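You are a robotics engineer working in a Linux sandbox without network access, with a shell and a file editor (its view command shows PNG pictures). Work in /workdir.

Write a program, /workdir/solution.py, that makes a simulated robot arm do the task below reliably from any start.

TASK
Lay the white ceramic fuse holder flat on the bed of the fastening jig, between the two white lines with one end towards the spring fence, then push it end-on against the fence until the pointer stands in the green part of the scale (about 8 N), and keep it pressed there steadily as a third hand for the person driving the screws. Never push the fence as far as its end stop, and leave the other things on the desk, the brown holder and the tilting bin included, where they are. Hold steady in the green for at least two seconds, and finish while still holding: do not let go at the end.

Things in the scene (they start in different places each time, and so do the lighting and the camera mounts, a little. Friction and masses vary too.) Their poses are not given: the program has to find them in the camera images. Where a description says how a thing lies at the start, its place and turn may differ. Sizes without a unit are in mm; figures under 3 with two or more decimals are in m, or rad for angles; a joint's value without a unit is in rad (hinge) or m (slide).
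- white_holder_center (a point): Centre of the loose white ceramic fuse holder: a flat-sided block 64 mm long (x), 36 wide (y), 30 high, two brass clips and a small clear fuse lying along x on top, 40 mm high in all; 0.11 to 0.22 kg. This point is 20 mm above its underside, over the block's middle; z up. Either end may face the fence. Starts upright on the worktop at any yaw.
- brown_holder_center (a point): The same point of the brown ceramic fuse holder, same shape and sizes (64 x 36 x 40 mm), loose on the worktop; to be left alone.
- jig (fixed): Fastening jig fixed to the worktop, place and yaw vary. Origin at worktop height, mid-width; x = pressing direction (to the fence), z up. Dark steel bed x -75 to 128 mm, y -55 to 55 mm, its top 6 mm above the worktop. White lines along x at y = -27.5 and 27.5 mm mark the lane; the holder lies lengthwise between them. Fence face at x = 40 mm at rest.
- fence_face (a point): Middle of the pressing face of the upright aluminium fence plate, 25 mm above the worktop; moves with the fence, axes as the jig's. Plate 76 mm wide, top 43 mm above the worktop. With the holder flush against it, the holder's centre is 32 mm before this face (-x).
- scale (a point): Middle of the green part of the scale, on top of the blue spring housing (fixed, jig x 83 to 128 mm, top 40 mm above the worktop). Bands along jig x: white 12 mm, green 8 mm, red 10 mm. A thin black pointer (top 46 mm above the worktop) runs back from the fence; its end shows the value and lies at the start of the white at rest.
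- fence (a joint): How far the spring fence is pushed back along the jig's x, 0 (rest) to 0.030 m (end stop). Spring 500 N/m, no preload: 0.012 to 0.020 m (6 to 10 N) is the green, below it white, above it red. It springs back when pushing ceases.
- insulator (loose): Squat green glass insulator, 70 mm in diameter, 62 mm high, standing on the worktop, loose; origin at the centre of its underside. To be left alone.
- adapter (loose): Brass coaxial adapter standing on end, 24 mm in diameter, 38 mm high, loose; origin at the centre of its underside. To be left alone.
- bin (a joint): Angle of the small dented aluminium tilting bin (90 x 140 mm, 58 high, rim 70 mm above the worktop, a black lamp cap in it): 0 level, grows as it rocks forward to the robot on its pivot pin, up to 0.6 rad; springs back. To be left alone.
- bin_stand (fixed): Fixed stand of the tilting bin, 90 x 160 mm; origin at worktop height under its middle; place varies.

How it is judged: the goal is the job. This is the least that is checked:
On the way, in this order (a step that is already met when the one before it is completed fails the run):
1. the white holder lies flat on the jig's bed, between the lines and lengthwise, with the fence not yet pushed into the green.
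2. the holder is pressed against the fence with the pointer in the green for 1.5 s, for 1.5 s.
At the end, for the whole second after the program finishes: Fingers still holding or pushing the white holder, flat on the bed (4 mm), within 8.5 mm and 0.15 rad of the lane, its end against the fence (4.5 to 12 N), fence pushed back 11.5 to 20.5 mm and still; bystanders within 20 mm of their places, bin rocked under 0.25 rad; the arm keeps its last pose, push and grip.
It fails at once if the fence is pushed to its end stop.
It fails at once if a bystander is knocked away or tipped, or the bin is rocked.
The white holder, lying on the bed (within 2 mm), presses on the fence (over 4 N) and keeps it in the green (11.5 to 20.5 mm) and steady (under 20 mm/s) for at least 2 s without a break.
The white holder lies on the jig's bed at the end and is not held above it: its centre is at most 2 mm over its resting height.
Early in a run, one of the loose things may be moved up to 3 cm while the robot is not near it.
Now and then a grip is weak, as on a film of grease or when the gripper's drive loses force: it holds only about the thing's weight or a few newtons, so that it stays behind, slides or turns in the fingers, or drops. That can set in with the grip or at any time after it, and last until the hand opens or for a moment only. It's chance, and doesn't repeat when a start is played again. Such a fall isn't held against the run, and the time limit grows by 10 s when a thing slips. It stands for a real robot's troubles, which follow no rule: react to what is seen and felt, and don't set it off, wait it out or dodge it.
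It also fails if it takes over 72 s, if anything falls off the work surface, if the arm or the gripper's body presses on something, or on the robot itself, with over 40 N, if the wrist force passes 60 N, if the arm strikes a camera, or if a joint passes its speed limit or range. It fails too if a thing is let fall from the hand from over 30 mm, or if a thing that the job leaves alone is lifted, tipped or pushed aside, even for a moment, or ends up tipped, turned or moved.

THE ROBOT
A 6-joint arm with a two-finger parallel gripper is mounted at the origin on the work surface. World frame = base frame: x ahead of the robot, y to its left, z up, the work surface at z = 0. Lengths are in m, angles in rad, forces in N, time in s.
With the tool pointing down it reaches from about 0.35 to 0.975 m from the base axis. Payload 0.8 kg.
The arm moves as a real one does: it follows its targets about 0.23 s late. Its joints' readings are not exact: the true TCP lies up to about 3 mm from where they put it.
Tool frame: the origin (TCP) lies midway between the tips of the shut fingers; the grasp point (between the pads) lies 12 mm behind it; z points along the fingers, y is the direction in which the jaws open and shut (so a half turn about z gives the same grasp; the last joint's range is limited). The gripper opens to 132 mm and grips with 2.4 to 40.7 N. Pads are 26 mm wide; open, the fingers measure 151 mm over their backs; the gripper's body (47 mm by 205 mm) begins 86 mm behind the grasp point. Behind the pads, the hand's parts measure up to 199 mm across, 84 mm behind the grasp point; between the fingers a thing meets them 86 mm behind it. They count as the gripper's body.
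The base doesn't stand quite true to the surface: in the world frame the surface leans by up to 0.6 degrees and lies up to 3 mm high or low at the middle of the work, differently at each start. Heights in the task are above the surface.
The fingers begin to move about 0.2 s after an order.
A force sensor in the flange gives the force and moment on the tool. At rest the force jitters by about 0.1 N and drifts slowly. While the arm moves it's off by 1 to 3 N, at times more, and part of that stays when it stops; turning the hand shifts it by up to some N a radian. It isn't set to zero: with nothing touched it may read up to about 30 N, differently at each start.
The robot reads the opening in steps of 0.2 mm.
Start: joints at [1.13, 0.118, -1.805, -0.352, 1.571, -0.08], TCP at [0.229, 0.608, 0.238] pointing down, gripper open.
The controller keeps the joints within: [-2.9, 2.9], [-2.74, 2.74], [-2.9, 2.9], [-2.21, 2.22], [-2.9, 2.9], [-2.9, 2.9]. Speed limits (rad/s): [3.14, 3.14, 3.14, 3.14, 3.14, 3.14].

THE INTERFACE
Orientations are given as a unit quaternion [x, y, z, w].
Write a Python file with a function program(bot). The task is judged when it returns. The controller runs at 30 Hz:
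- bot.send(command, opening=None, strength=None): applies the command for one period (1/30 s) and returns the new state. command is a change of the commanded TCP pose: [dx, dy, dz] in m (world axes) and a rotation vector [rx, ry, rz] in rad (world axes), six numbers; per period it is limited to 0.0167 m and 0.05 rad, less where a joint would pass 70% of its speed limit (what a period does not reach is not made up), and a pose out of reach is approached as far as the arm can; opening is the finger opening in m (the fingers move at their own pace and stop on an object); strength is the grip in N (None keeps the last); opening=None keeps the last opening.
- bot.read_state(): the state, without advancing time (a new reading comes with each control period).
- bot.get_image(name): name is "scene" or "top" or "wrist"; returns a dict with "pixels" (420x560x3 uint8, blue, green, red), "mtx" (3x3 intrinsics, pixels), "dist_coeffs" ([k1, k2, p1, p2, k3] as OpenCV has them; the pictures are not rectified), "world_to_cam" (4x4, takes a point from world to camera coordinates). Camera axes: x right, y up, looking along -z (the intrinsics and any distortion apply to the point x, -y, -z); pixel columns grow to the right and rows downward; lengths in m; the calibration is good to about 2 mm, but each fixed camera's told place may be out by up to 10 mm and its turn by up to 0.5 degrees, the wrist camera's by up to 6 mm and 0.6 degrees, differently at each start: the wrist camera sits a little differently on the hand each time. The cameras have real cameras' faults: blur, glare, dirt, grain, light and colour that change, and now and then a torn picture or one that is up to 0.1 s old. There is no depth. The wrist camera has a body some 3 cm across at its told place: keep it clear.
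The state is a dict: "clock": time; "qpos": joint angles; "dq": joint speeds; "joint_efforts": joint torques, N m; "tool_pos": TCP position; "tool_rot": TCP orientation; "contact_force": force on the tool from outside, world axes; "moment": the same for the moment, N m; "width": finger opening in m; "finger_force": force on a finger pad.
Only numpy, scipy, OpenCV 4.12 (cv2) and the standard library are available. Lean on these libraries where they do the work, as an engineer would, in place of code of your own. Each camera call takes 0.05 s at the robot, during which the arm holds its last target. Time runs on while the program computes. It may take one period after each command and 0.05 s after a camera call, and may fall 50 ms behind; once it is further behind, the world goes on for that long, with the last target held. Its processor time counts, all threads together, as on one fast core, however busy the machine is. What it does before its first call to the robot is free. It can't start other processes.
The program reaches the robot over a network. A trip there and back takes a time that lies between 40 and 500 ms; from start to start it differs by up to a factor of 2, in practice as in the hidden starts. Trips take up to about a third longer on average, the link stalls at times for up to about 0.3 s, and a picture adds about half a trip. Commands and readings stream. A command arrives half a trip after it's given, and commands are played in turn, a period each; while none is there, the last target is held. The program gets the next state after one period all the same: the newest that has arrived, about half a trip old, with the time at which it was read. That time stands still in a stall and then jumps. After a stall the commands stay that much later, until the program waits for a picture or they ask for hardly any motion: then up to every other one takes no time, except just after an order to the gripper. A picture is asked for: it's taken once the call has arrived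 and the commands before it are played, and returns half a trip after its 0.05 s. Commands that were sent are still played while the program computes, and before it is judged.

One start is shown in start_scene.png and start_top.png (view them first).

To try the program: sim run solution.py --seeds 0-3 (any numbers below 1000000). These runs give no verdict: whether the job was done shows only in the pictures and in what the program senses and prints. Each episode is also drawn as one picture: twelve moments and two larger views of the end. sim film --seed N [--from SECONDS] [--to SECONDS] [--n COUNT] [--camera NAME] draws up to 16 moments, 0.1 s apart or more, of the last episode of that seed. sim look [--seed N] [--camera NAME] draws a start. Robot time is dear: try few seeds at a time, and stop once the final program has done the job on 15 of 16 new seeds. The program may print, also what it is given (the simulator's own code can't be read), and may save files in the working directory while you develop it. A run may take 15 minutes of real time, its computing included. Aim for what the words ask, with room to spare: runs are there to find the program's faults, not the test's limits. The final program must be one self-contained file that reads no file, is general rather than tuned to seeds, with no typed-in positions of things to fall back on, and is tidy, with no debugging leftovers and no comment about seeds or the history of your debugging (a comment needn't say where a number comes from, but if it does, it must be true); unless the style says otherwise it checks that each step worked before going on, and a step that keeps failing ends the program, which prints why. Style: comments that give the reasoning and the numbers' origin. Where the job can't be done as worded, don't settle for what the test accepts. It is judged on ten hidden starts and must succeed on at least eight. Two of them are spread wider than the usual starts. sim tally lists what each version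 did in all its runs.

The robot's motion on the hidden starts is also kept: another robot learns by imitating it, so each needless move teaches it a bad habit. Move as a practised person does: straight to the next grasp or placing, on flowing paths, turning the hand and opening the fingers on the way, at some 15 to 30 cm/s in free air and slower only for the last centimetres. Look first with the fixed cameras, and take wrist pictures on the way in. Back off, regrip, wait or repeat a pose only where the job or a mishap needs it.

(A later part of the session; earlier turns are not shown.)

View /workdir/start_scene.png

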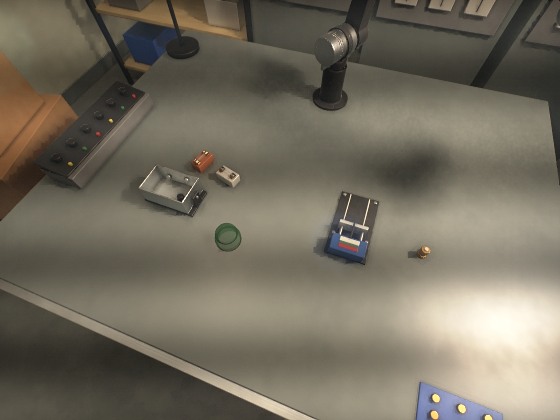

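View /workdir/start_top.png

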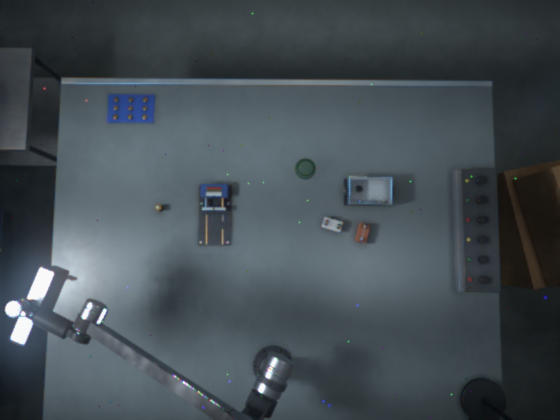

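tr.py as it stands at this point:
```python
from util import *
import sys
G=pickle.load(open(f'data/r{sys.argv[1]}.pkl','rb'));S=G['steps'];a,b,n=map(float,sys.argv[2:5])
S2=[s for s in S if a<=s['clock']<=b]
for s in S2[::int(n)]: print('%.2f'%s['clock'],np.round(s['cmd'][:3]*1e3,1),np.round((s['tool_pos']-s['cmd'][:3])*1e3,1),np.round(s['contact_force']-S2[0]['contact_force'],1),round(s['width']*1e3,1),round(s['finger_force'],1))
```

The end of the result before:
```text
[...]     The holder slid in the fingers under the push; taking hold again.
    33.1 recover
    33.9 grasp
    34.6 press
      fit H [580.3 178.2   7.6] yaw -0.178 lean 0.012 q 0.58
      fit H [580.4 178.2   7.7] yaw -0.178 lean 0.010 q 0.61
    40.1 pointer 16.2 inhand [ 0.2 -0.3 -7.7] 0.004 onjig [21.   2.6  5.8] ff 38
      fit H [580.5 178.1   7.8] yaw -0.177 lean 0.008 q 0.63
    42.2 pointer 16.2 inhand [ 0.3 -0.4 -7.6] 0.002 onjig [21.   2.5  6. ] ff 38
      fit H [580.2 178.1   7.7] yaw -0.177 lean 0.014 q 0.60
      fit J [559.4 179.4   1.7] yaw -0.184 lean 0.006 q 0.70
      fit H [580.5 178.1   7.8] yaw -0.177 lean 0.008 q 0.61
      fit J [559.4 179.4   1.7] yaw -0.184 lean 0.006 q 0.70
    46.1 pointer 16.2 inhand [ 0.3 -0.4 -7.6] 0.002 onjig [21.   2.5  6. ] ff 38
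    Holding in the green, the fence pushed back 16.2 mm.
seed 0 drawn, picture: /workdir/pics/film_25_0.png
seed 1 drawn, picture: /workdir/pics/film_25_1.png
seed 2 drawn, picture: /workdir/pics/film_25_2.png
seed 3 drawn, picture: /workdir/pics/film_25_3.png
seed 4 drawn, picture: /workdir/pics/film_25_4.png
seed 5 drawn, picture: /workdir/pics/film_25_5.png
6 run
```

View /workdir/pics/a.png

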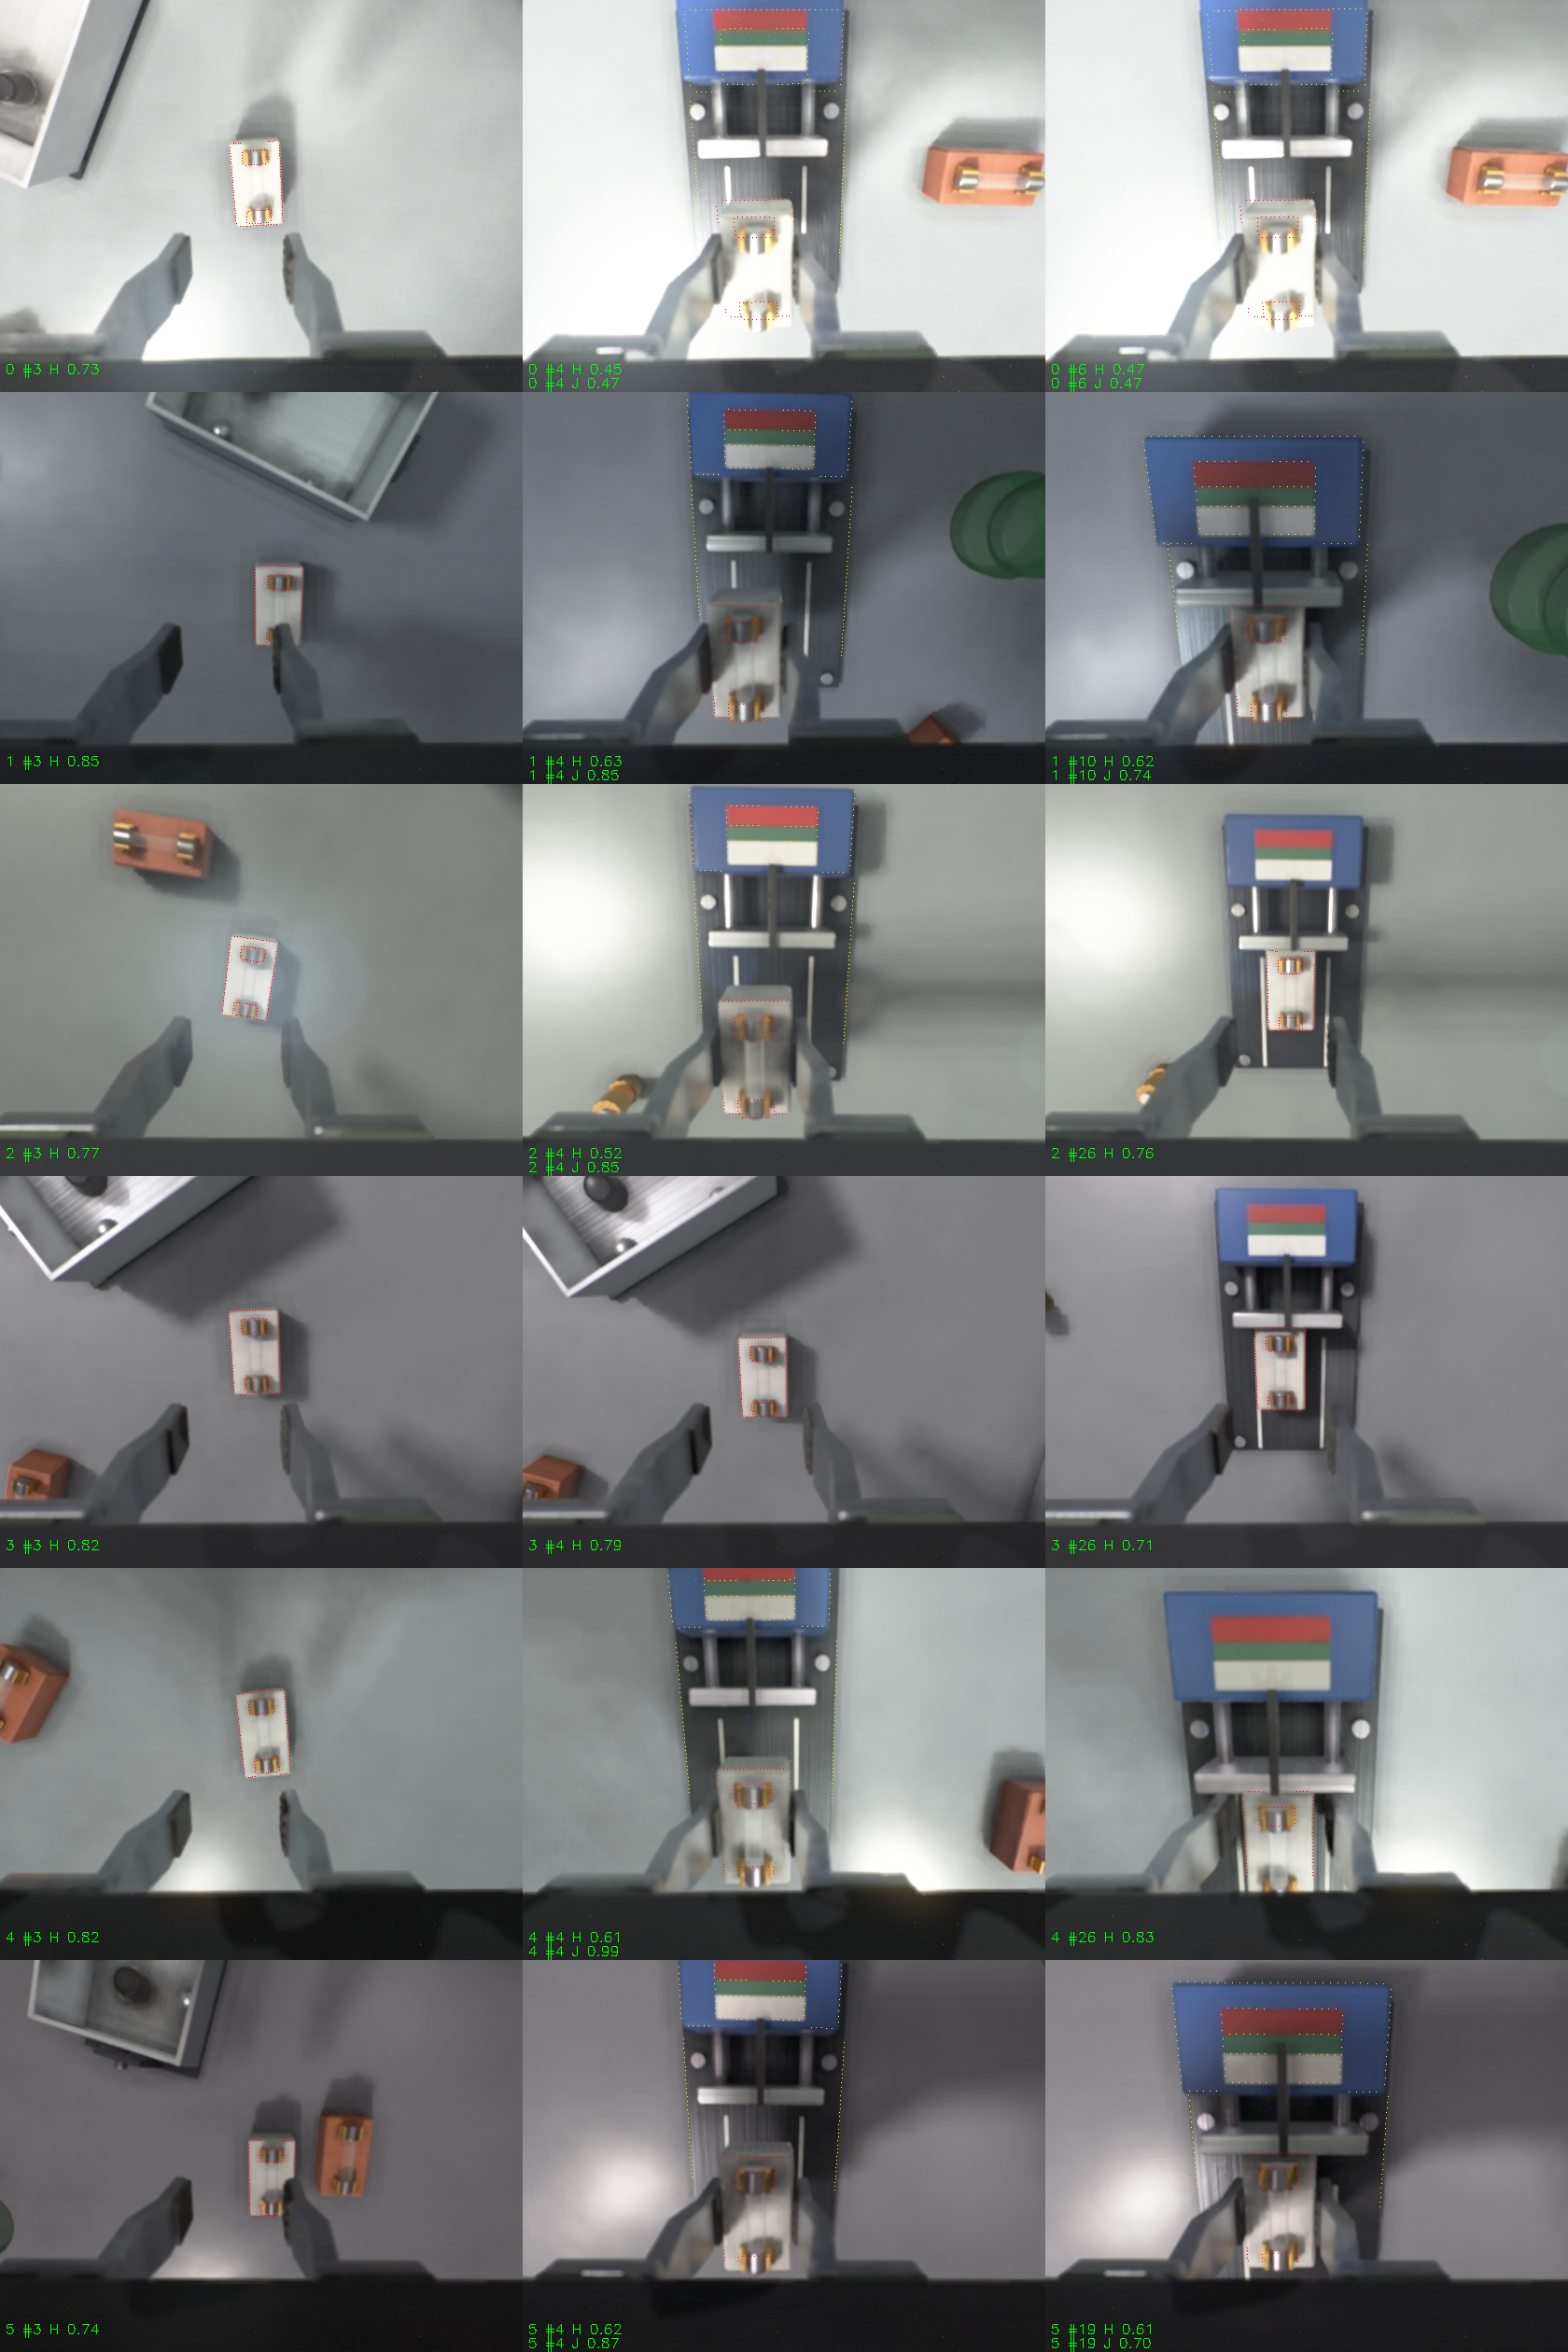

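```bash
cd /workdir; sed -i "s/,np.round(s\['contact_force'\]/,np.round((R.from_quat(s['tool_rot'])*(R.from_euler('z',s['cmd'][3])*R.from_euler('x',np.pi)).inv()).as_rotvec()*1e3)&/" tr.py; python3 tr.py 4 10.5 15.5 3; echo; python3 tr.py 4 18 23 3; echo;  python3 tr.py 4 57 60.3 2; echo; python3 tr.py 3 14.6 18.3 3; echo; python3 tr.py 3 7.3 8.4 2;echo;  python3 tr.py 3 22.5 25.5 5
```

```text
10.72 [541.3  81.7  67.7] [ 0.2 -1.6  0.6] [-1.  0. -3.] [0. 0. 0.] 35.9 38.0
10.83 [544.   81.1  64.1] [-2.3 -0.9  4.3] [-1.  0. -3.] [0.7 0.  0. ] 35.9 38.0
10.93 [549.4  79.8  55.9] [-7.5  0.8 12.4] [-1. -0. -3.] [0.6 0.6 0. ] 35.9 38.0
11.03 [554.8  78.5  45.8] [-11.6   2.6  21.2] [-1. -1. -3.] [0.5 0.3 1. ] 35.9 38.0
11.12 [558.8  77.5  35.1] [-13.2   3.9  28.7] [-0. -1. -2.] [-0.2 -0.   1.3] 35.9 38.0
11.22 [560.6  77.1  25.9] [-10.7   4.4  30.4] [-0. -1.  1.] [-0.1 -0.   1.1] 35.9 38.0
11.33 [560.8  77.1  22. ] [-6.5  4.5 24.6] [2. 0. 3.] [ 0.  -0.4 -0.4] 35.9 38.0
11.43 [560.8  77.1  20.8] [-3.6  3.6 17.3] [3. 1. 3.] [ 0.6  0.3 -0. ] 35.9 38.0
11.53 [560.8  77.1  19.6] [-1.8  1.9 10. ] [1. 2. 2.] [ 0.6  0.9 -0.8] 35.9 38.0
11.63 [560.8  77.1  18.4] [-0.6  0.5  6.8] [-2.  1.  1.] [ 0.8 -0.2 -0.7] 35.9 38.0
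11.73 [560.8  77.1  17.2] [ 0.4 -0.2  5.8] [-3. -0.  0.] [1.3 0.5 0.1] 35.9 38.0
11.83 [560.8  77.1  16. ] [ 0.7 -0.4  5.2] [-3. -1.  0.] [ 0.7 -0.2  0.2] 35.9 38.0
11.93 [560.8  77.1  14.8] [ 1.  -0.3  5.2] [-2. -1. -0.] [ 0.5 -0.2  1.2] 35.9 38.0
12.03 [560.8  77.1  13.6] [ 1.2 -0.2  5.2] [-1. -1. -0.] [ 0.8 -0.3  0.1] 35.9 38.0
12.12 [560.8  77.1  12.4] [ 1.4 -0.1  5.2] [-1. -2. -0.] [ 0.8  0.4 -0.1] 35.9 38.0
12.22 [560.8  77.1  11.2] [ 2.2 -0.1  5.9] [-1. -4.  0.] [0.7 0.1 1.1] 35.9 38.0
12.33 [560.8  77.1  10. ] [3.5 0.  7.2] [-1. -8.  0.] [-0.3  0.3  5.2] 35.9 38.0
12.43 [560.8  77.1  10.9] [4.7 0.2 6.3] [ -0. -11.   0.] [-1.3 -0.2  8. ] 35.9 38.0
12.53 [560.8  77.1  16.1] [5.8 0.3 1.2] [  0. -14.   0.] [-1.3 -0.4 10.5] 35.9 38.0
12.63 [561.1  76.9  17.4] [ 6.   0.4 -0.1] [  0. -16.   0.] [-1.3  0.  10.7] 35.9 38.0
12.72 [563.8  76.   17.4] [ 3.3  1.4 -0.1] [  0. -16.   0.] [-0.9  0.4 10.7] 35.9 38.0
12.83 [566.5  75.   17.4] [ 0.1  2.3 -0.1] [  0. -12.  -0.] [2.3 0.1 5.8] 35.9 38.0
12.93 [569.3  74.   17.4] [-3.1  3.3 -0.2] [ 1. -8.  0.] [1.4 0.3 6. ] 35.9 38.0
13.03 [572.1  73.1  17.4] [-5.9  4.2 -0.2] [ 3. -4.  0.] [1.1 0.9 5.9] 35.9 38.0
13.12 [574.9  72.1  17.4] [-8.7  5.2 -0.3] [-0. -1.  3.] [0.5 0.2 4.7] 35.9 38.0
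13.22 [577.7  71.1  17.4] [-11.1   6.1  -0.1] [2. 3. 4.] [-0.2  0.1  2.6] 35.9 38.0
13.33 [580.4  70.1  17.4] [-11.2   5.9  -0.1] [4. 3. 2.] [-2.2  1.1  3.7] 35.9 38.0
13.43 [583.2  69.1  17.4] [-11.1   6.5  -0. ] [9. 3. 0.] [-2.2  1.8  4. ] 35.9 38.0
13.53 [585.3  68.4  17.4] [-10.2   6.3  -0. ] [9. 3. 0.] [-4.3  1.2  5.1] 35.9 38.0
13.62 [585.3  68.4  17.4] [-7.5  5.4 -0.1] [ 9.  3. -0.] [-5.7  2.4  6.5] 35.9 38.0
13.73 [585.3  68.4  17.4] [-4.9  4.5 -0.1] [ 9.  4. -1.] [-7.3  1.8  8.3] 35.9 38.0
13.83 [585.3  68.4  17.4] [-3.5  4.2 -0.1] [ 9.  4. -1.] [-7.8  2.   9.4] 35.9 38.0
13.93 [585.3  68.4  17.4] [-2.8  4.  -0.1] [10.  4. -1.] [-8.3  2.2  9.7] 35.9 38.0
14.03 [585.3  68.4  17.4] [-2.5  4.  -0.1] [10.  4. -1.] [-8.5  1.8 10. ] 35.9 38.0
14.13 [585.3  68.4  17.4] [-2.4  3.9 -0.1] [10.  4. -1.] [-8.6  1.7 10.2] 35.9 38.0
14.22 [585.3  68.4  17.4] [-2.3  3.9 -0.1] [10.  5. -1.] [-8.3  1.7  9.9] 35.9 38.0
14.32 [585.3  68.4  17.4] [-2.3  3.9 -0.1] [ 9.  5. -1.] [-8.5  2.   9.8] 35.9 38.0
14.42 [585.3  68.4  17.4] [-2.3  3.9 -0.1] [ 9.  5. -1.] [-8.6  2.  10. ] 35.9 38.0
14.53 [585.3  68.4  17.4] [-2.3  3.9 -0.1] [ 9.  5. -1.] [-8.5  1.9 10.6] 35.9 38.0
14.63 [585.3  68.4  17.4] [-2.3  3.9 -0.1] [ 9.  5. -1.] [-8.7  2.1 10.5] 35.9 38.0
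14.72 [585.3  68.4  17.4] [-2.3  3.9 -0.1] [ 9.  5. -1.] [-8.8  1.8 10.1] 35.9 38.0
14.83 [585.3  68.4  17.4] [-2.3  3.9 -0.1] [ 9.  5. -1.] [-8.8  1.8 10.3] 35.9 38.0
14.93 [585.3  68.4  17.4] [-2.3  3.9 -0.1] [10.  5. -1.] [-8.6  2.1 10.1] 35.9 38.0
15.03 [585.3  68.4  17.4] [-2.3  3.9 -0.1] [ 9.  5. -1.] [-8.8  2.3 10.3] 35.9 38.0
15.13 [585.3  68.4  17.4] [-2.3  3.9 -0.1] [ 9.  5. -1.] [-8.5  1.8  9.9] 35.9 38.0
15.22 [585.3  68.4  17.4] [-2.3  3.9 -0.1] [ 9.  5. -1.] [-9.  2. 10.] 35.9 38.0
15.33 [585.3  68.4  17.4] [-2.3  3.9 -0.1] [ 9.  5. -1.] [-8.6  1.6 10. ] 35.9 38.0
15.43 [585.3  68.4  17.4] [-2.3  3.9 -0.1] [ 9.  5. -1.] [-8.8  2.  10.1] 35.9 38.0

18.03 [584.1  68.8  17.4] [-1.1  3.5 -0.1] [ 9.  5. -1.] [0. 0. 0.] 35.9 38.0
18.12 [581.3  69.8  17.4] [ 1.7  2.5 -0.1] [ 9.  5. -1.] [ 0.3 -0.3  0. ] 35.9 38.0
18.23 [578.4  70.8  17.4] [ 4.5  1.5 -0.1] [ 9.  5. -1.] [ 0.2 -0.6  0.3] 35.9 38.0
18.33 [575.6  71.8  17.4] [ 7.4  0.5 -0.1] [ 9.  5. -0.] [ 0.1 -0.4 -0.1] 35.9 38.0
18.43 [572.8  72.8  17.4] [10.2 -0.5 -0.1] [ 9.  5. -1.] [ 0.2 -0.5 -0.4] 35.9 38.0
18.53 [570.   73.8  17.4] [12.5 -1.3 -0. ] [11.  3. -0.] [ 4.9 -0.9 -3.7] 35.9 38.0
18.63 [568.8  74.2  17.4] [11.8 -1.1 -0. ] [12.  2. -0.] [ 5.5 -0.1 -4.3] 35.9 38.0
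18.73 [568.8  74.2  17.4] [ 8.5 -0.6 -0. ] [10.  1. -1.] [ 7.1 -0.3 -5.8] 35.9 38.0
18.82 [568.8  74.2  17.4] [ 5.6 -1.5 -0.2] [ 3.  1. -1.] [ 7.3 -0.4 -7. ] 35.9 38.0
18.93 [568.8  74.2  17.4] [ 3.  -1.9 -0.2] [-1.  1. -2.] [ 8.5 -1.2 -7.1] 35.9 38.0
19.02 [568.8  74.2  17.4] [ 1.7 -1.9 -0.2] [-2.  1. -2.] [ 9.  -1.4 -7.9] 35.9 38.0
19.13 [568.8  74.2  17.4] [ 0.9 -1.8 -0.1] [-4.  1. -2.] [ 9.1 -1.8 -9.3] 35.9 38.0
19.23 [568.8  74.2  17.4] [ 0.5 -1.7 -0.1] [-5.  1. -1.] [ 9.3 -2.1 -8.8] 35.9 38.0
19.33 [568.8  74.2  17.4] [ 0.2 -1.6 -0.1] [-5.  1. -1.] [ 9.5 -2.9 -8.9] 35.9 38.0
19.43 [568.8  74.2  17.4] [ 0.1 -1.4 -0.1] [-5.  1. -1.] [ 9.8 -2.5 -9.3] 35.9 38.0
19.53 [568.8  74.2  17.4] [ 0.  -1.1 -0.1] [-5.  1. -0.] [ 9.2 -2.5 -9.1] 35.9 38.0
19.62 [568.8  74.2  17.4] [-0.  -0.6 -0.1] [-3.  2.  0.] [ 9.9 -2.2 -9.2] 35.9 38.0
19.73 [568.8  74.2  17.4] [-0.  -0.3 -0.1] [-2.  1.  0.] [ 9.4 -2.3 -9.7] 35.9 38.0
19.83 [568.8  74.2  17.4] [-0.  -0.1 -0. ] [-1.  1.  0.] [ 9.2 -2.5 -9.4] 35.9 38.0
19.93 [568.8  74.2  17.4] [1.7 0.1 1.6] [-1. -4.  0.] [ 9.7 -1.8 -8. ] 45.5 0.0
20.24 [568.6  74.3  17.2] [1.1 0.1 1.3] [-0. -2.  0.] [ 8.8 -2.2 -8.9] 52.0 0.0
20.33 [566.4  75.4  15.4] [ 4.1 -0.9  3.9] [ 0. -5. -0.] [ 9.4 -2.3 -7.7] 52.0 0.0
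20.44 [565.8  75.7  14.8] [ 4.  -1.3  3.8] [ 0. -3. -0.] [ 9.4 -1.7 -8.3] 52.0 0.0
20.54 [565.8  75.7  14.8] [ 4.9 -1.3  4.6] [-1. -6. -0.] [ 9.3 -2.7 -7.8] 52.0 0.0
20.64 [565.8  75.7  14.8] [ 2.4 -0.6  2.7] [-1. -2. -0.] [ 9.  -2.1 -7.9] 52.0 0.0
20.74 [565.8  75.7  14.8] [ 1.8 -0.2  2.3] [-1. -3.  0.] [ 9.  -2.4 -8. ] 49.7 0.0
20.84 [565.8  75.7  14.8] [ 1.5 -0.6  2.1] [-3. -3.  0.] [ 9.6 -2.4 -7.5] 35.9 38.0
20.94 [567.8  74.9  14.8] [-0.6  0.2  2.1] [-3. -3.  0.] [ 9.5 -2.5 -7.5] 35.9 38.0
21.03 [570.6  73.9  14.8] [-3.3  1.3  2.1] [-3. -3.  0.] [ 9.4 -2.3 -7. ] 35.9 38.0
21.12 [573.4  72.8  14.8] [-6.1  2.3  2.1] [-3. -3.  0.] [ 9.4 -2.4 -7.1] 35.9 38.0
21.23 [576.1  71.8  14.8] [-8.6  3.5  2.1] [-3. -4.  0.] [ 7.4 -2.4 -3.5] 35.9 38.0
21.33 [578.9  70.7  14.8] [-9.8  4.8  2. ] [-2. -5.  1.] [ 5.6 -2.4 -1.1] 35.9 38.0
21.44 [581.7  69.6  14.8] [-10.3   6.2   2. ] [-0. -4.  1.] [ 4.8 -2.   0.6] 35.9 38.0
21.54 [583.7  68.8  14.8] [-10.1   6.9   2. ] [ 2. -4.  1.] [ 2.7 -1.5  1.3] 35.9 38.0
21.64 [583.7  68.8  14.8] [-7.7  6.9  2.1] [ 4. -4.  1.] [ 1.8 -1.4  2.3] 35.9 38.0
21.74 [583.7  68.8  14.8] [-5.4  6.9  2.1] [ 8. -3.  0.] [ 0.6 -0.9  3.4] 35.9 38.0
21.84 [583.7  68.8  14.8] [-4.   7.   2.1] [10. -3. -0.] [-0.  -0.9  4.3] 35.9 38.0
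21.93 [583.7  68.8  14.8] [-3.3  7.1  2.2] [11. -3. -0.] [-0.4 -1.1  4.8] 35.9 38.0
22.04 [583.7  68.8  14.8] [-2.9  7.1  2.2] [11. -3. -0.] [ 0.1 -1.   4.5] 35.9 38.0
22.14 [583.7  68.8  14.8] [-2.8  7.1  2.2] [11. -3. -0.] [ 0.1 -1.   4.7] 35.9 38.0
22.23 [583.7  68.8  14.8] [-2.8  7.1  2.2] [11. -3. -0.] [-0.3 -1.3  4.8] 35.9 38.0
22.34 [583.7  68.8  14.8] [-2.8  7.1  2.2] [11. -3. -0.] [-0.1 -1.2  4.6] 35.9 38.0
22.44 [583.7  68.8  14.8] [-2.7  7.2  2.2] [11. -3.  0.] [-0.4 -1.   4.7] 35.9 38.0
22.54 [583.7  68.8  14.8] [-2.7  7.2  2.2] [11. -3. -0.] [-0.1 -0.8  4.8] 35.9 38.0
22.64 [583.7  68.8  14.8] [-2.7  7.2  2.2] [11. -3. -0.] [-0.4 -1.   4.8] 35.9 38.0
22.73 [583.7  68.8  14.8] [-2.7  7.2  2.2] [11. -3. -0.] [-0.1 -1.2  5. ] 35.9 38.0
22.84 [583.7  68.8  14.8] [-2.7  7.2  2.2] [11. -3. -0.] [-0.1 -0.9  4.8] 35.9 38.0
22.93 [583.7  68.8  14.8] [-2.7  7.1  2.2] [11. -3. -0.] [-0.5 -1.1  4.5] 35.9 38.0

57.03 [566.9  74.8  13.9] [ 1.1 -1.6  0.3] [-3.  0.  0.] [0. 0. 0.] 35.9 38.0
57.10 [566.9  74.8  13.9] [ 0.9 -1.6  0.3] [-3.  0.  0.] [-0.3 -0.  -0.5] 35.9 38.0
57.16 [566.9  74.8  13.9] [ 0.8 -1.5  0.4] [-4.  0.  0.] [-0.4 -0.2 -0.2] 35.9 38.0
57.23 [566.9  74.8  13.9] [ 0.6 -1.5  0.4] [-5.  0.  0.] [-0.2 -0.6 -0.3] 35.9 38.0
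57.30 [566.9  74.8  13.9] [ 0.6 -1.5  0.4] [-5.  0.  0.] [-0.3 -0.4 -0.3] 35.9 38.0
57.37 [566.9  74.8  13.9] [ 0.5 -1.4  0.4] [-5.  0.  0.] [-0.8 -0.8 -0.5] 35.9 38.0
57.43 [566.9  74.8  13.9] [ 0.5 -1.4  0.4] [-5.  0. -0.] [-0.2 -0.7 -0.4] 35.9 38.0
57.50 [566.9  74.8  13.9] [ 0.4 -1.3  0.4] [-4.  0.  0.] [-0.1 -1.1 -0. ] 35.9 38.0
57.56 [566.9  74.8  13.9] [ 0.4 -1.   0.3] [-4.  0.  0.] [-0.3 -0.8 -0.3] 35.9 38.0
57.63 [566.9  74.8  13.9] [ 0.4 -0.7  0.3] [-3.  0.  0.] [-0.7 -1.2 -0.5] 35.9 38.0
57.69 [566.9  74.8  13.9] [ 0.3 -0.5  0.3] [-2.  0.  0.] [-0.2 -1.  -0.3] 35.9 38.0
57.77 [566.9  74.8  13.9] [ 0.8 -0.2  0.7] [-1. -1.  0.] [ 0.3 -0.8 -0.7] 41.6 0.0
57.83 [566.9  74.8  13.9] [ 1.3 -0.   1. ] [-1. -2.  1.] [ 0.6 -0.7 -0.9] 48.7 0.0
58.11 [566.7  74.9  14.5] [ 0.8  0.1 -0.1] [-0. -1.  3.] [-0.  -1.1 -1. ] 52.0 0.0
58.17 [566.6  75.   15.1] [ 1.4 -0.1 -0.3] [-0. -2.  5.] [-0.1 -0.8 -0.5] 52.0 0.0
58.23 [566.6  75.   15.1] [ 1.4 -0.1 -0.3] [-0. -2.  5.] [-0.  -0.9 -0.9] 52.0 0.0
58.30 [566.6  75.   15.1] [ 1.  -0.1 -0.6] [-0. -1.  5.] [ 0.2 -1.  -1. ] 52.0 0.0
58.38 [566.6  75.   15.1] [ 1.4 -0.1 -0.1] [-0. -2.  4.] [ 0.4 -1.4 -1.2] 52.0 0.0
58.43 [566.6  75.   15.1] [ 1.6 -0.   0.4] [-0. -3.  3.] [ 0.4 -1.3 -1.1] 52.0 0.0
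58.49 [566.6  75.   15.1] [ 1.6 -0.   0.8] [ 0. -4.  2.] [ 0.5 -1.  -0.4] 52.0 0.0
58.57 [566.6  75.   15.1] [ 1.4 -0.   0.9] [ 0. -3.  1.] [ 0.8 -1.1 -1. ] 48.7 0.0
58.63 [566.6  75.   15.1] [ 1.2 -0.   0.8] [ 0. -2.  0.] [ 0.4 -0.7 -0.8] 37.7 0.0
58.71 [566.9  74.9  15.1] [ 0.8 -0.3  0.8] [-2. -2.  1.] [ 0.4 -0.2 -0.9] 35.9 38.0
58.77 [568.6  74.3  15.1] [-1.   0.3  0.8] [-2. -1.  0.] [ 0.1 -0.3 -0.8] 35.9 38.0
58.83 [570.5  73.6  15.1] [-2.9  1.   0.8] [-2. -1. -0.] [ 0.3 -0.4 -1.1] 35.9 38.0
58.91 [572.3  73.   15.1] [-4.8  1.7  0.8] [-2. -1. -1.] [-0.  -0.6 -0.4] 35.9 38.0
58.98 [574.2  72.3  15.1] [-6.6  2.4  0.8] [-2. -1. -1.] [ 0.  -0.6 -0.6] 35.9 28.7
59.03 [576.   71.6  15.1] [-8.5  3.1  0.8] [-2. -1. -2.] [ 0.4 -0.6 -0.6] 35.9 28.2
59.11 [577.9  70.9  15.1] [-10.4   3.7   0.8] [-2. -0. -2.] [ 0.7 -0.1 -0.2] 35.9 28.2
59.17 [579.7  70.3  15.1] [-12.3   4.4   0.8] [-2.  0. -2.] [ 0.1 -0.7  0.8] 35.9 28.2
59.24 [581.6  69.6  15.1] [-13.3   5.3   0.7] [-2.  2. -2.] [-1.9 -0.8  2. ] 35.9 28.2
59.31 [583.4  69.   15.1] [-13.4   6.    0.4] [ 1.  3. -2.] [-2.  -0.8  1.4] 35.9 28.2
59.38 [583.7  68.9  15.1] [-11.8   5.7  -0.1] [ 2.  4. -3.] [-2.8 -0.1  0.3] 35.9 28.2
59.44 [583.7  68.9  15.1] [-9.8  5.2 -0.5] [ 4.  5. -3.] [-2.9  0.5  0.7] 35.9 28.2
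59.50 [583.7  68.9  15.1] [-7.9  4.8 -0.8] [ 6.  5. -2.] [-2.7  0.3 -0.2] 35.9 28.2
59.57 [583.7  68.9  15.1] [-5.9  4.1 -1. ] [ 7.  5. -2.] [-2.6  0.1 -0.5] 35.9 28.2
59.64 [583.7  68.9  15.1] [-4.   3.5 -1.1] [ 8.  5. -2.] [-1.9  1.5 -0.5] 35.9 28.2
59.71 [583.7  68.9  15.1] [-2.9  3.  -1.1] [ 8.  5. -1.] [-2.2  0.8 -1.1] 35.9 28.2
59.77 [583.7  68.9  15.1] [-2.1  2.8 -1. ] [ 7.  4. -0.] [-1.8  0.8 -1.5] 35.9 28.2
59.84 [583.7  68.9  15.1] [-1.6  2.5 -0.9] [ 7.  4. -0.] [-2.3  0.6 -1.7] 35.9 28.2
59.90 [583.7  68.9  15.1] [-1.3  2.  -0.9] [5. 4. 0.] [-2.   0.4 -1.9] 35.9 28.2
59.98 [583.7  68.9  15.1] [-1.   1.1 -0.8] [3. 4. 0.] [-2.1  0.4 -2.5] 35.9 28.2
60.24 [583.3  69.   15.1] [ 0.2 -0.1 -0.2] [ 0.  2. -0.] [-2.   0.8 -2.4] 35.9 28.2

14.85 [401.  193.9  67.7] [ 0.4 -0.2  0.7] [-0.  0. -0.] [0. 0. 0.] 35.9 38.0
14.93 [403.2 195.2  64. ] [-1.8 -1.4  4.5] [-0.  0.  2.] [ 0.3 -0.1  0.1] 35.9 38.0
14.93 [406.9 197.3  55. ] [-5.5 -3.5 13.4] [-0.  0.  7.] [ 0.3 -0.1  0.1] 35.9 38.0
14.93 [409.2 198.6  44. ] [-7.8 -4.9 24.5] [-0.  0.  9.] [ 0.3 -0.1  0.1] 35.9 38.0
15.23 [409.7 198.9  36.4] [-8.3 -4.8 29.6] [-1.  2.  9.] [ 0.1 -0.5 -0.4] 35.9 38.0
15.35 [409.7 198.9  34. ] [-7.4 -4.4 31.1] [-1.  0.  8.] [0.6 0.1 0.3] 35.9 38.0
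15.44 [409.7 198.9  32.8] [-6.9 -3.8 27.7] [-1.  2.  7.] [-0.1 -1.   0.2] 35.9 38.0
15.55 [409.7 198.9  31.6] [-5.3 -2.7 20.2] [-2.  5.  4.] [ 1.4  0.1 -0.7] 35.9 38.0
15.65 [409.7 198.9  30.4] [-3.8 -1.9 13.3] [-2.  6.  2.] [2.  0.7 0.7] 35.9 38.0
15.74 [409.7 198.9  29.2] [-2.4 -1.3  9.5] [-2.  5.  1.] [ 1.6  0.1 -0.4] 35.9 38.0
15.85 [409.7 198.9  28. ] [-1.2 -0.7  7.4] [-1.  3.  0.] [ 0.4 -0.1 -0.2] 35.9 38.0
15.95 [409.7 198.9  26.8] [-0.6 -0.4  6.7] [-1.  2.  0.] [ 0.6 -0.1  0.4] 35.9 38.0
16.04 [409.7 198.9  25.6] [-0.1 -0.1  6.8] [-0.  1.  0.] [-0.1 -0.6  0.2] 35.9 38.0
16.14 [409.7 198.9  24.4] [0.2 0.  6.8] [-0.  0.  0.] [-0.2 -0.4  0.2] 35.9 38.0
16.24 [409.7 198.9  23.2] [0.7 0.2 7. ] [ 0. -0.  0.] [ 0.9 -0.1  0.3] 35.9 38.0
16.35 [409.7 198.9  22. ] [0.9 0.3 7. ] [ 0. -1.  0.] [ 0.6 -0.1  0. ] 35.9 38.0
16.45 [409.7 198.9  20.8] [1.3 0.4 7.3] [ 0. -1.  0.] [ 0.4 -0.1  0.5] 35.9 38.0
16.55 [409.7 198.9  19.6] [1.5 0.5 7.5] [ 1. -2.  0.] [ 0.5 -0.2  0.1] 35.9 38.0
16.65 [409.7 198.9  18.4] [1.9 0.6 7.7] [ 1. -2.  0.] [ 0.  -0.   0.4] 35.9 38.0
16.75 [409.7 198.9  17.2] [2.1 0.7 7.9] [ 1. -3.  0.] [ 0.4 -0.4 -0.1] 35.9 38.0
16.85 [409.7 198.9  16. ] [2.4 0.9 8.1] [ 1. -3.  0.] [ 0.3 -0.1 -0.3] 35.9 38.0
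16.95 [409.7 198.9  14.8] [2.7 0.9 8.3] [ 1. -4.  0.] [-0.1  0.5  0.4] 35.9 38.0
17.05 [409.7 198.9  13.6] [2.9 1.1 8.5] [ 2. -4.  0.] [0.3 0.5 0.5] 35.9 38.0
17.15 [409.7 198.9  12.4] [2.8 1.  8.3] [ 1. -4.  0.] [1.  0.4 0.1] 35.9 38.0
17.24 [409.7 198.9  11.2] [1.5 0.5 7.5] [ 1. -1.  0.] [ 0.7 -0.2 -0.4] 35.9 38.0
17.35 [409.7 198.9  10. ] [1.1 0.4 7.1] [ 1. -1.  0.] [1.  0.1 0.3] 35.9 38.0
17.44 [409.7 198.9   8.8] [0.9 0.3 7. ] [ 0. -1.  0.] [0.2 0.3 0.3] 35.9 38.0
17.55 [409.7 198.9   7.6] [0.6 0.3 6.7] [ 0. -0.  0.] [ 0.4 -0.1 -0.1] 35.9 38.0
17.64 [409.7 198.9   6.4] [0.6 0.3 6.8] [ 0. -0.  0.] [0.8 0.3 0.2] 35.9 38.0
17.75 [409.7 198.9   5.2] [0.5 0.2 6.7] [ 0. -0.  0.] [ 1.1 -0.2  0.2] 35.9 38.0
17.85 [409.7 198.9   4. ] [1.6 0.9 7.7] [ 3. -3.  1.] [-0.1  0.9  3.2] 35.9 38.0
17.95 [409.7 198.9   3.2] [2.9 1.4 8.6] [ 4. -7.  0.] [-1.1 -0.1  6.8] 35.9 38.0
18.05 [409.7 198.9   3.2] [4.3 1.9 8.7] [  5. -11.   0.] [-1.9 -0.9 10.3] 35.9 38.0
18.13 [409.7 198.9   3.2] [5.4 2.3 8.7] [  6. -14.   0.] [-1.9 -1.6 13.1] 35.9 38.0
18.25 [409.7 198.9   3.2] [6.9 2.8 8.9] [  8. -19.   0.] [-2.  -1.2 16.1] 35.9 38.0

7.31 [ 574.  -343.     6.3] [3.1 0.9 3.8] [-5. -0.  4.] [0. 0. 0.] 52.0 0.0
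7.32 [ 574.  -343.     6.3] [3.1 1.1 3.7] [-4. -1.  4.] [-0.2  0.7  0.4] 52.0 0.0
7.44 [ 574.  -343.     6.3] [2.8 1.6 2.2] [ 1. -3.  3.] [-0.   0.7  0.5] 52.0 0.0
7.52 [ 574.  -343.     6.3] [2.  1.  1.6] [ 1. -3.  2.] [ 0.7  0.7 -0.1] 45.0 0.0
7.58 [ 574.  -343.     6.3] [1.4 0.3 1.4] [-1. -1.  1.] [0.2 0.6 1. ] 35.9 38.0
7.64 [ 574.  -343.     8.2] [ 1.4  0.3 -0.6] [ 0. -2.  0.] [0.2 0.7 1.1] 35.9 38.0
7.72 [ 574.  -343.    11.6] [ 1.5  0.3 -4. ] [ 0. -2.  0.] [0.1 0.6 1.4] 35.9 38.0
7.78 [ 574.  -343.    18.2] [  1.5   0.2 -10.6] [ 1. -3. -0.] [0.7 0.6 1.4] 35.9 16.8
7.85 [ 574.  -343.    27.5] [  1.5   0.3 -19.9] [ 1. -3. -0.] [0.7 0.9 1.5] 35.9 10.0
7.92 [ 574.  -343.    39.5] [  1.5   0.2 -31.9] [ 1. -3. -0.] [0.5 0.8 1.5] 35.9 9.7
7.97 [ 574.  -343.    53.8] [  1.4   0.2 -46.2] [ 1. -3. -0.] [1.1 1.2 1.1] 35.9 9.7
8.05 [ 574.  -343.    66.8] [ -0.5   0.6 -59.5] [3. 4. 2.] [ 1.6 -0.2  0.9] 35.9 9.7
8.12 [ 574. -343.   77.] [ -3.8   1.9 -68.7] [ 7. 15.  4.] [ 0.5 -0.2 -1.1] 35.9 9.7
8.18 [ 573.9 -342.5   84.7] [ -4.    1.6 -69.7] [ 7. 15.  3.] [-0.1 -0.6 -1.7] 35.9 9.7
8.24 [ 572.7 -338.9   90.2] [ -2.3  -1.8 -65.8] [ 7. 11.  3.] [ 0.1  0.8 -0.8] 35.8 9.7
8.32 [ 571.6 -335.7   92.7] [ -2.5  -5.2 -56.2] [ 4. 14.  2.] [ 0.  -0.   0.6] 13.6 0.0
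8.37 [ 570.4 -336.3   94.4] [ -1.2  -4.7 -49.4] [ 4. 13.  2.] [-0.2 -0.1  1.1] 4.8 0.0

22.52 [417.1 202.5   9.5] [3.4 2.6 6. ] [ 2. -5.  2.] [0. 0. 0.] 52.0 0.0
22.70 [417.1 202.5   9.5] [1.8 1.  2.3] [ 1. -3.  1.] [-0.3  0.4  0.4] 52.0 0.0
22.86 [417.1 202.5   9.5] [1.1 0.4 1.2] [ 0. -1. -0.] [ 0.5  0.5 -0.4] 42.3 0.0
23.02 [419.3 202.3   9.5] [-1.   0.3  1. ] [-0. -2. -0.] [-0.5  0.4  1.3] 35.9 38.0
23.19 [424.  201.8   9.5] [-5.6  0.8  1. ] [-0. -2.  1.] [-0.5  0.4  2.3] 35.9 38.0
23.37 [428.8 201.3   9.5] [-9.   1.7  1. ] [ 0. -4.  2.] [-2.6 -1.3 10.9] 35.9 38.0
23.52 [433.6 200.8   9.5] [-11.2   3.6   1. ] [ 0. -5.  6.] [-4.7 -1.2 11.9] 35.9 38.0
23.68 [435.7 200.6   9.5] [-10.1   5.1   1.1] [ 3. -4.  5.] [-7.1 -1.5 14.2] 35.9 38.0
23.87 [435.7 200.6   9.5] [-6.1  5.7  1.2] [ 6. -3.  3.] [-9.5 -1.2 17.5] 35.9 38.0
24.03 [435.7 200.6   9.5] [-4.6  5.9  1.2] [ 7. -2.  2.] [-10.5  -1.7  18.1] 35.9 38.0
24.20 [435.7 200.6   9.5] [-4.2  5.9  1.2] [ 7. -2.  2.] [-10.6  -1.9  18.3] 35.9 38.0
24.37 [435.7 200.6   9.5] [-4.1  5.9  1.2] [ 7. -2.  2.] [-11.1  -1.7  18.5] 35.9 38.0
24.53 [435.7 200.6   9.5] [-4.1  5.9  1.2] [ 7. -2.  2.] [-10.7  -1.7  18.8] 35.9 38.0
24.70 [435.7 200.6   9.5] [-4.1  5.9  1.2] [ 7. -2.  2.] [-10.8  -1.8  18.7] 35.9 38.0
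24.87 [435.7 200.6   9.5] [-4.1  5.9  1.2] [ 7. -2.  2.] [-11.2  -1.5  18.6] 35.9 38.0
25.03 [435.7 200.6   9.5] [-4.1  5.9  1.2] [ 7. -2.  2.] [-10.9  -1.9  18.6] 35.9 38.0
25.20 [435.7 200.6   9.5] [-4.1  5.9  1.2] [ 7. -2.  2.] [-11.2  -1.8  18.6] 35.9 38.0
25.36 [435.7 200.6   9.5] [-4.1  5.9  1.2] [ 7. -2.  2.] [-10.7  -1.8  18.6] 35.9 38.0
```

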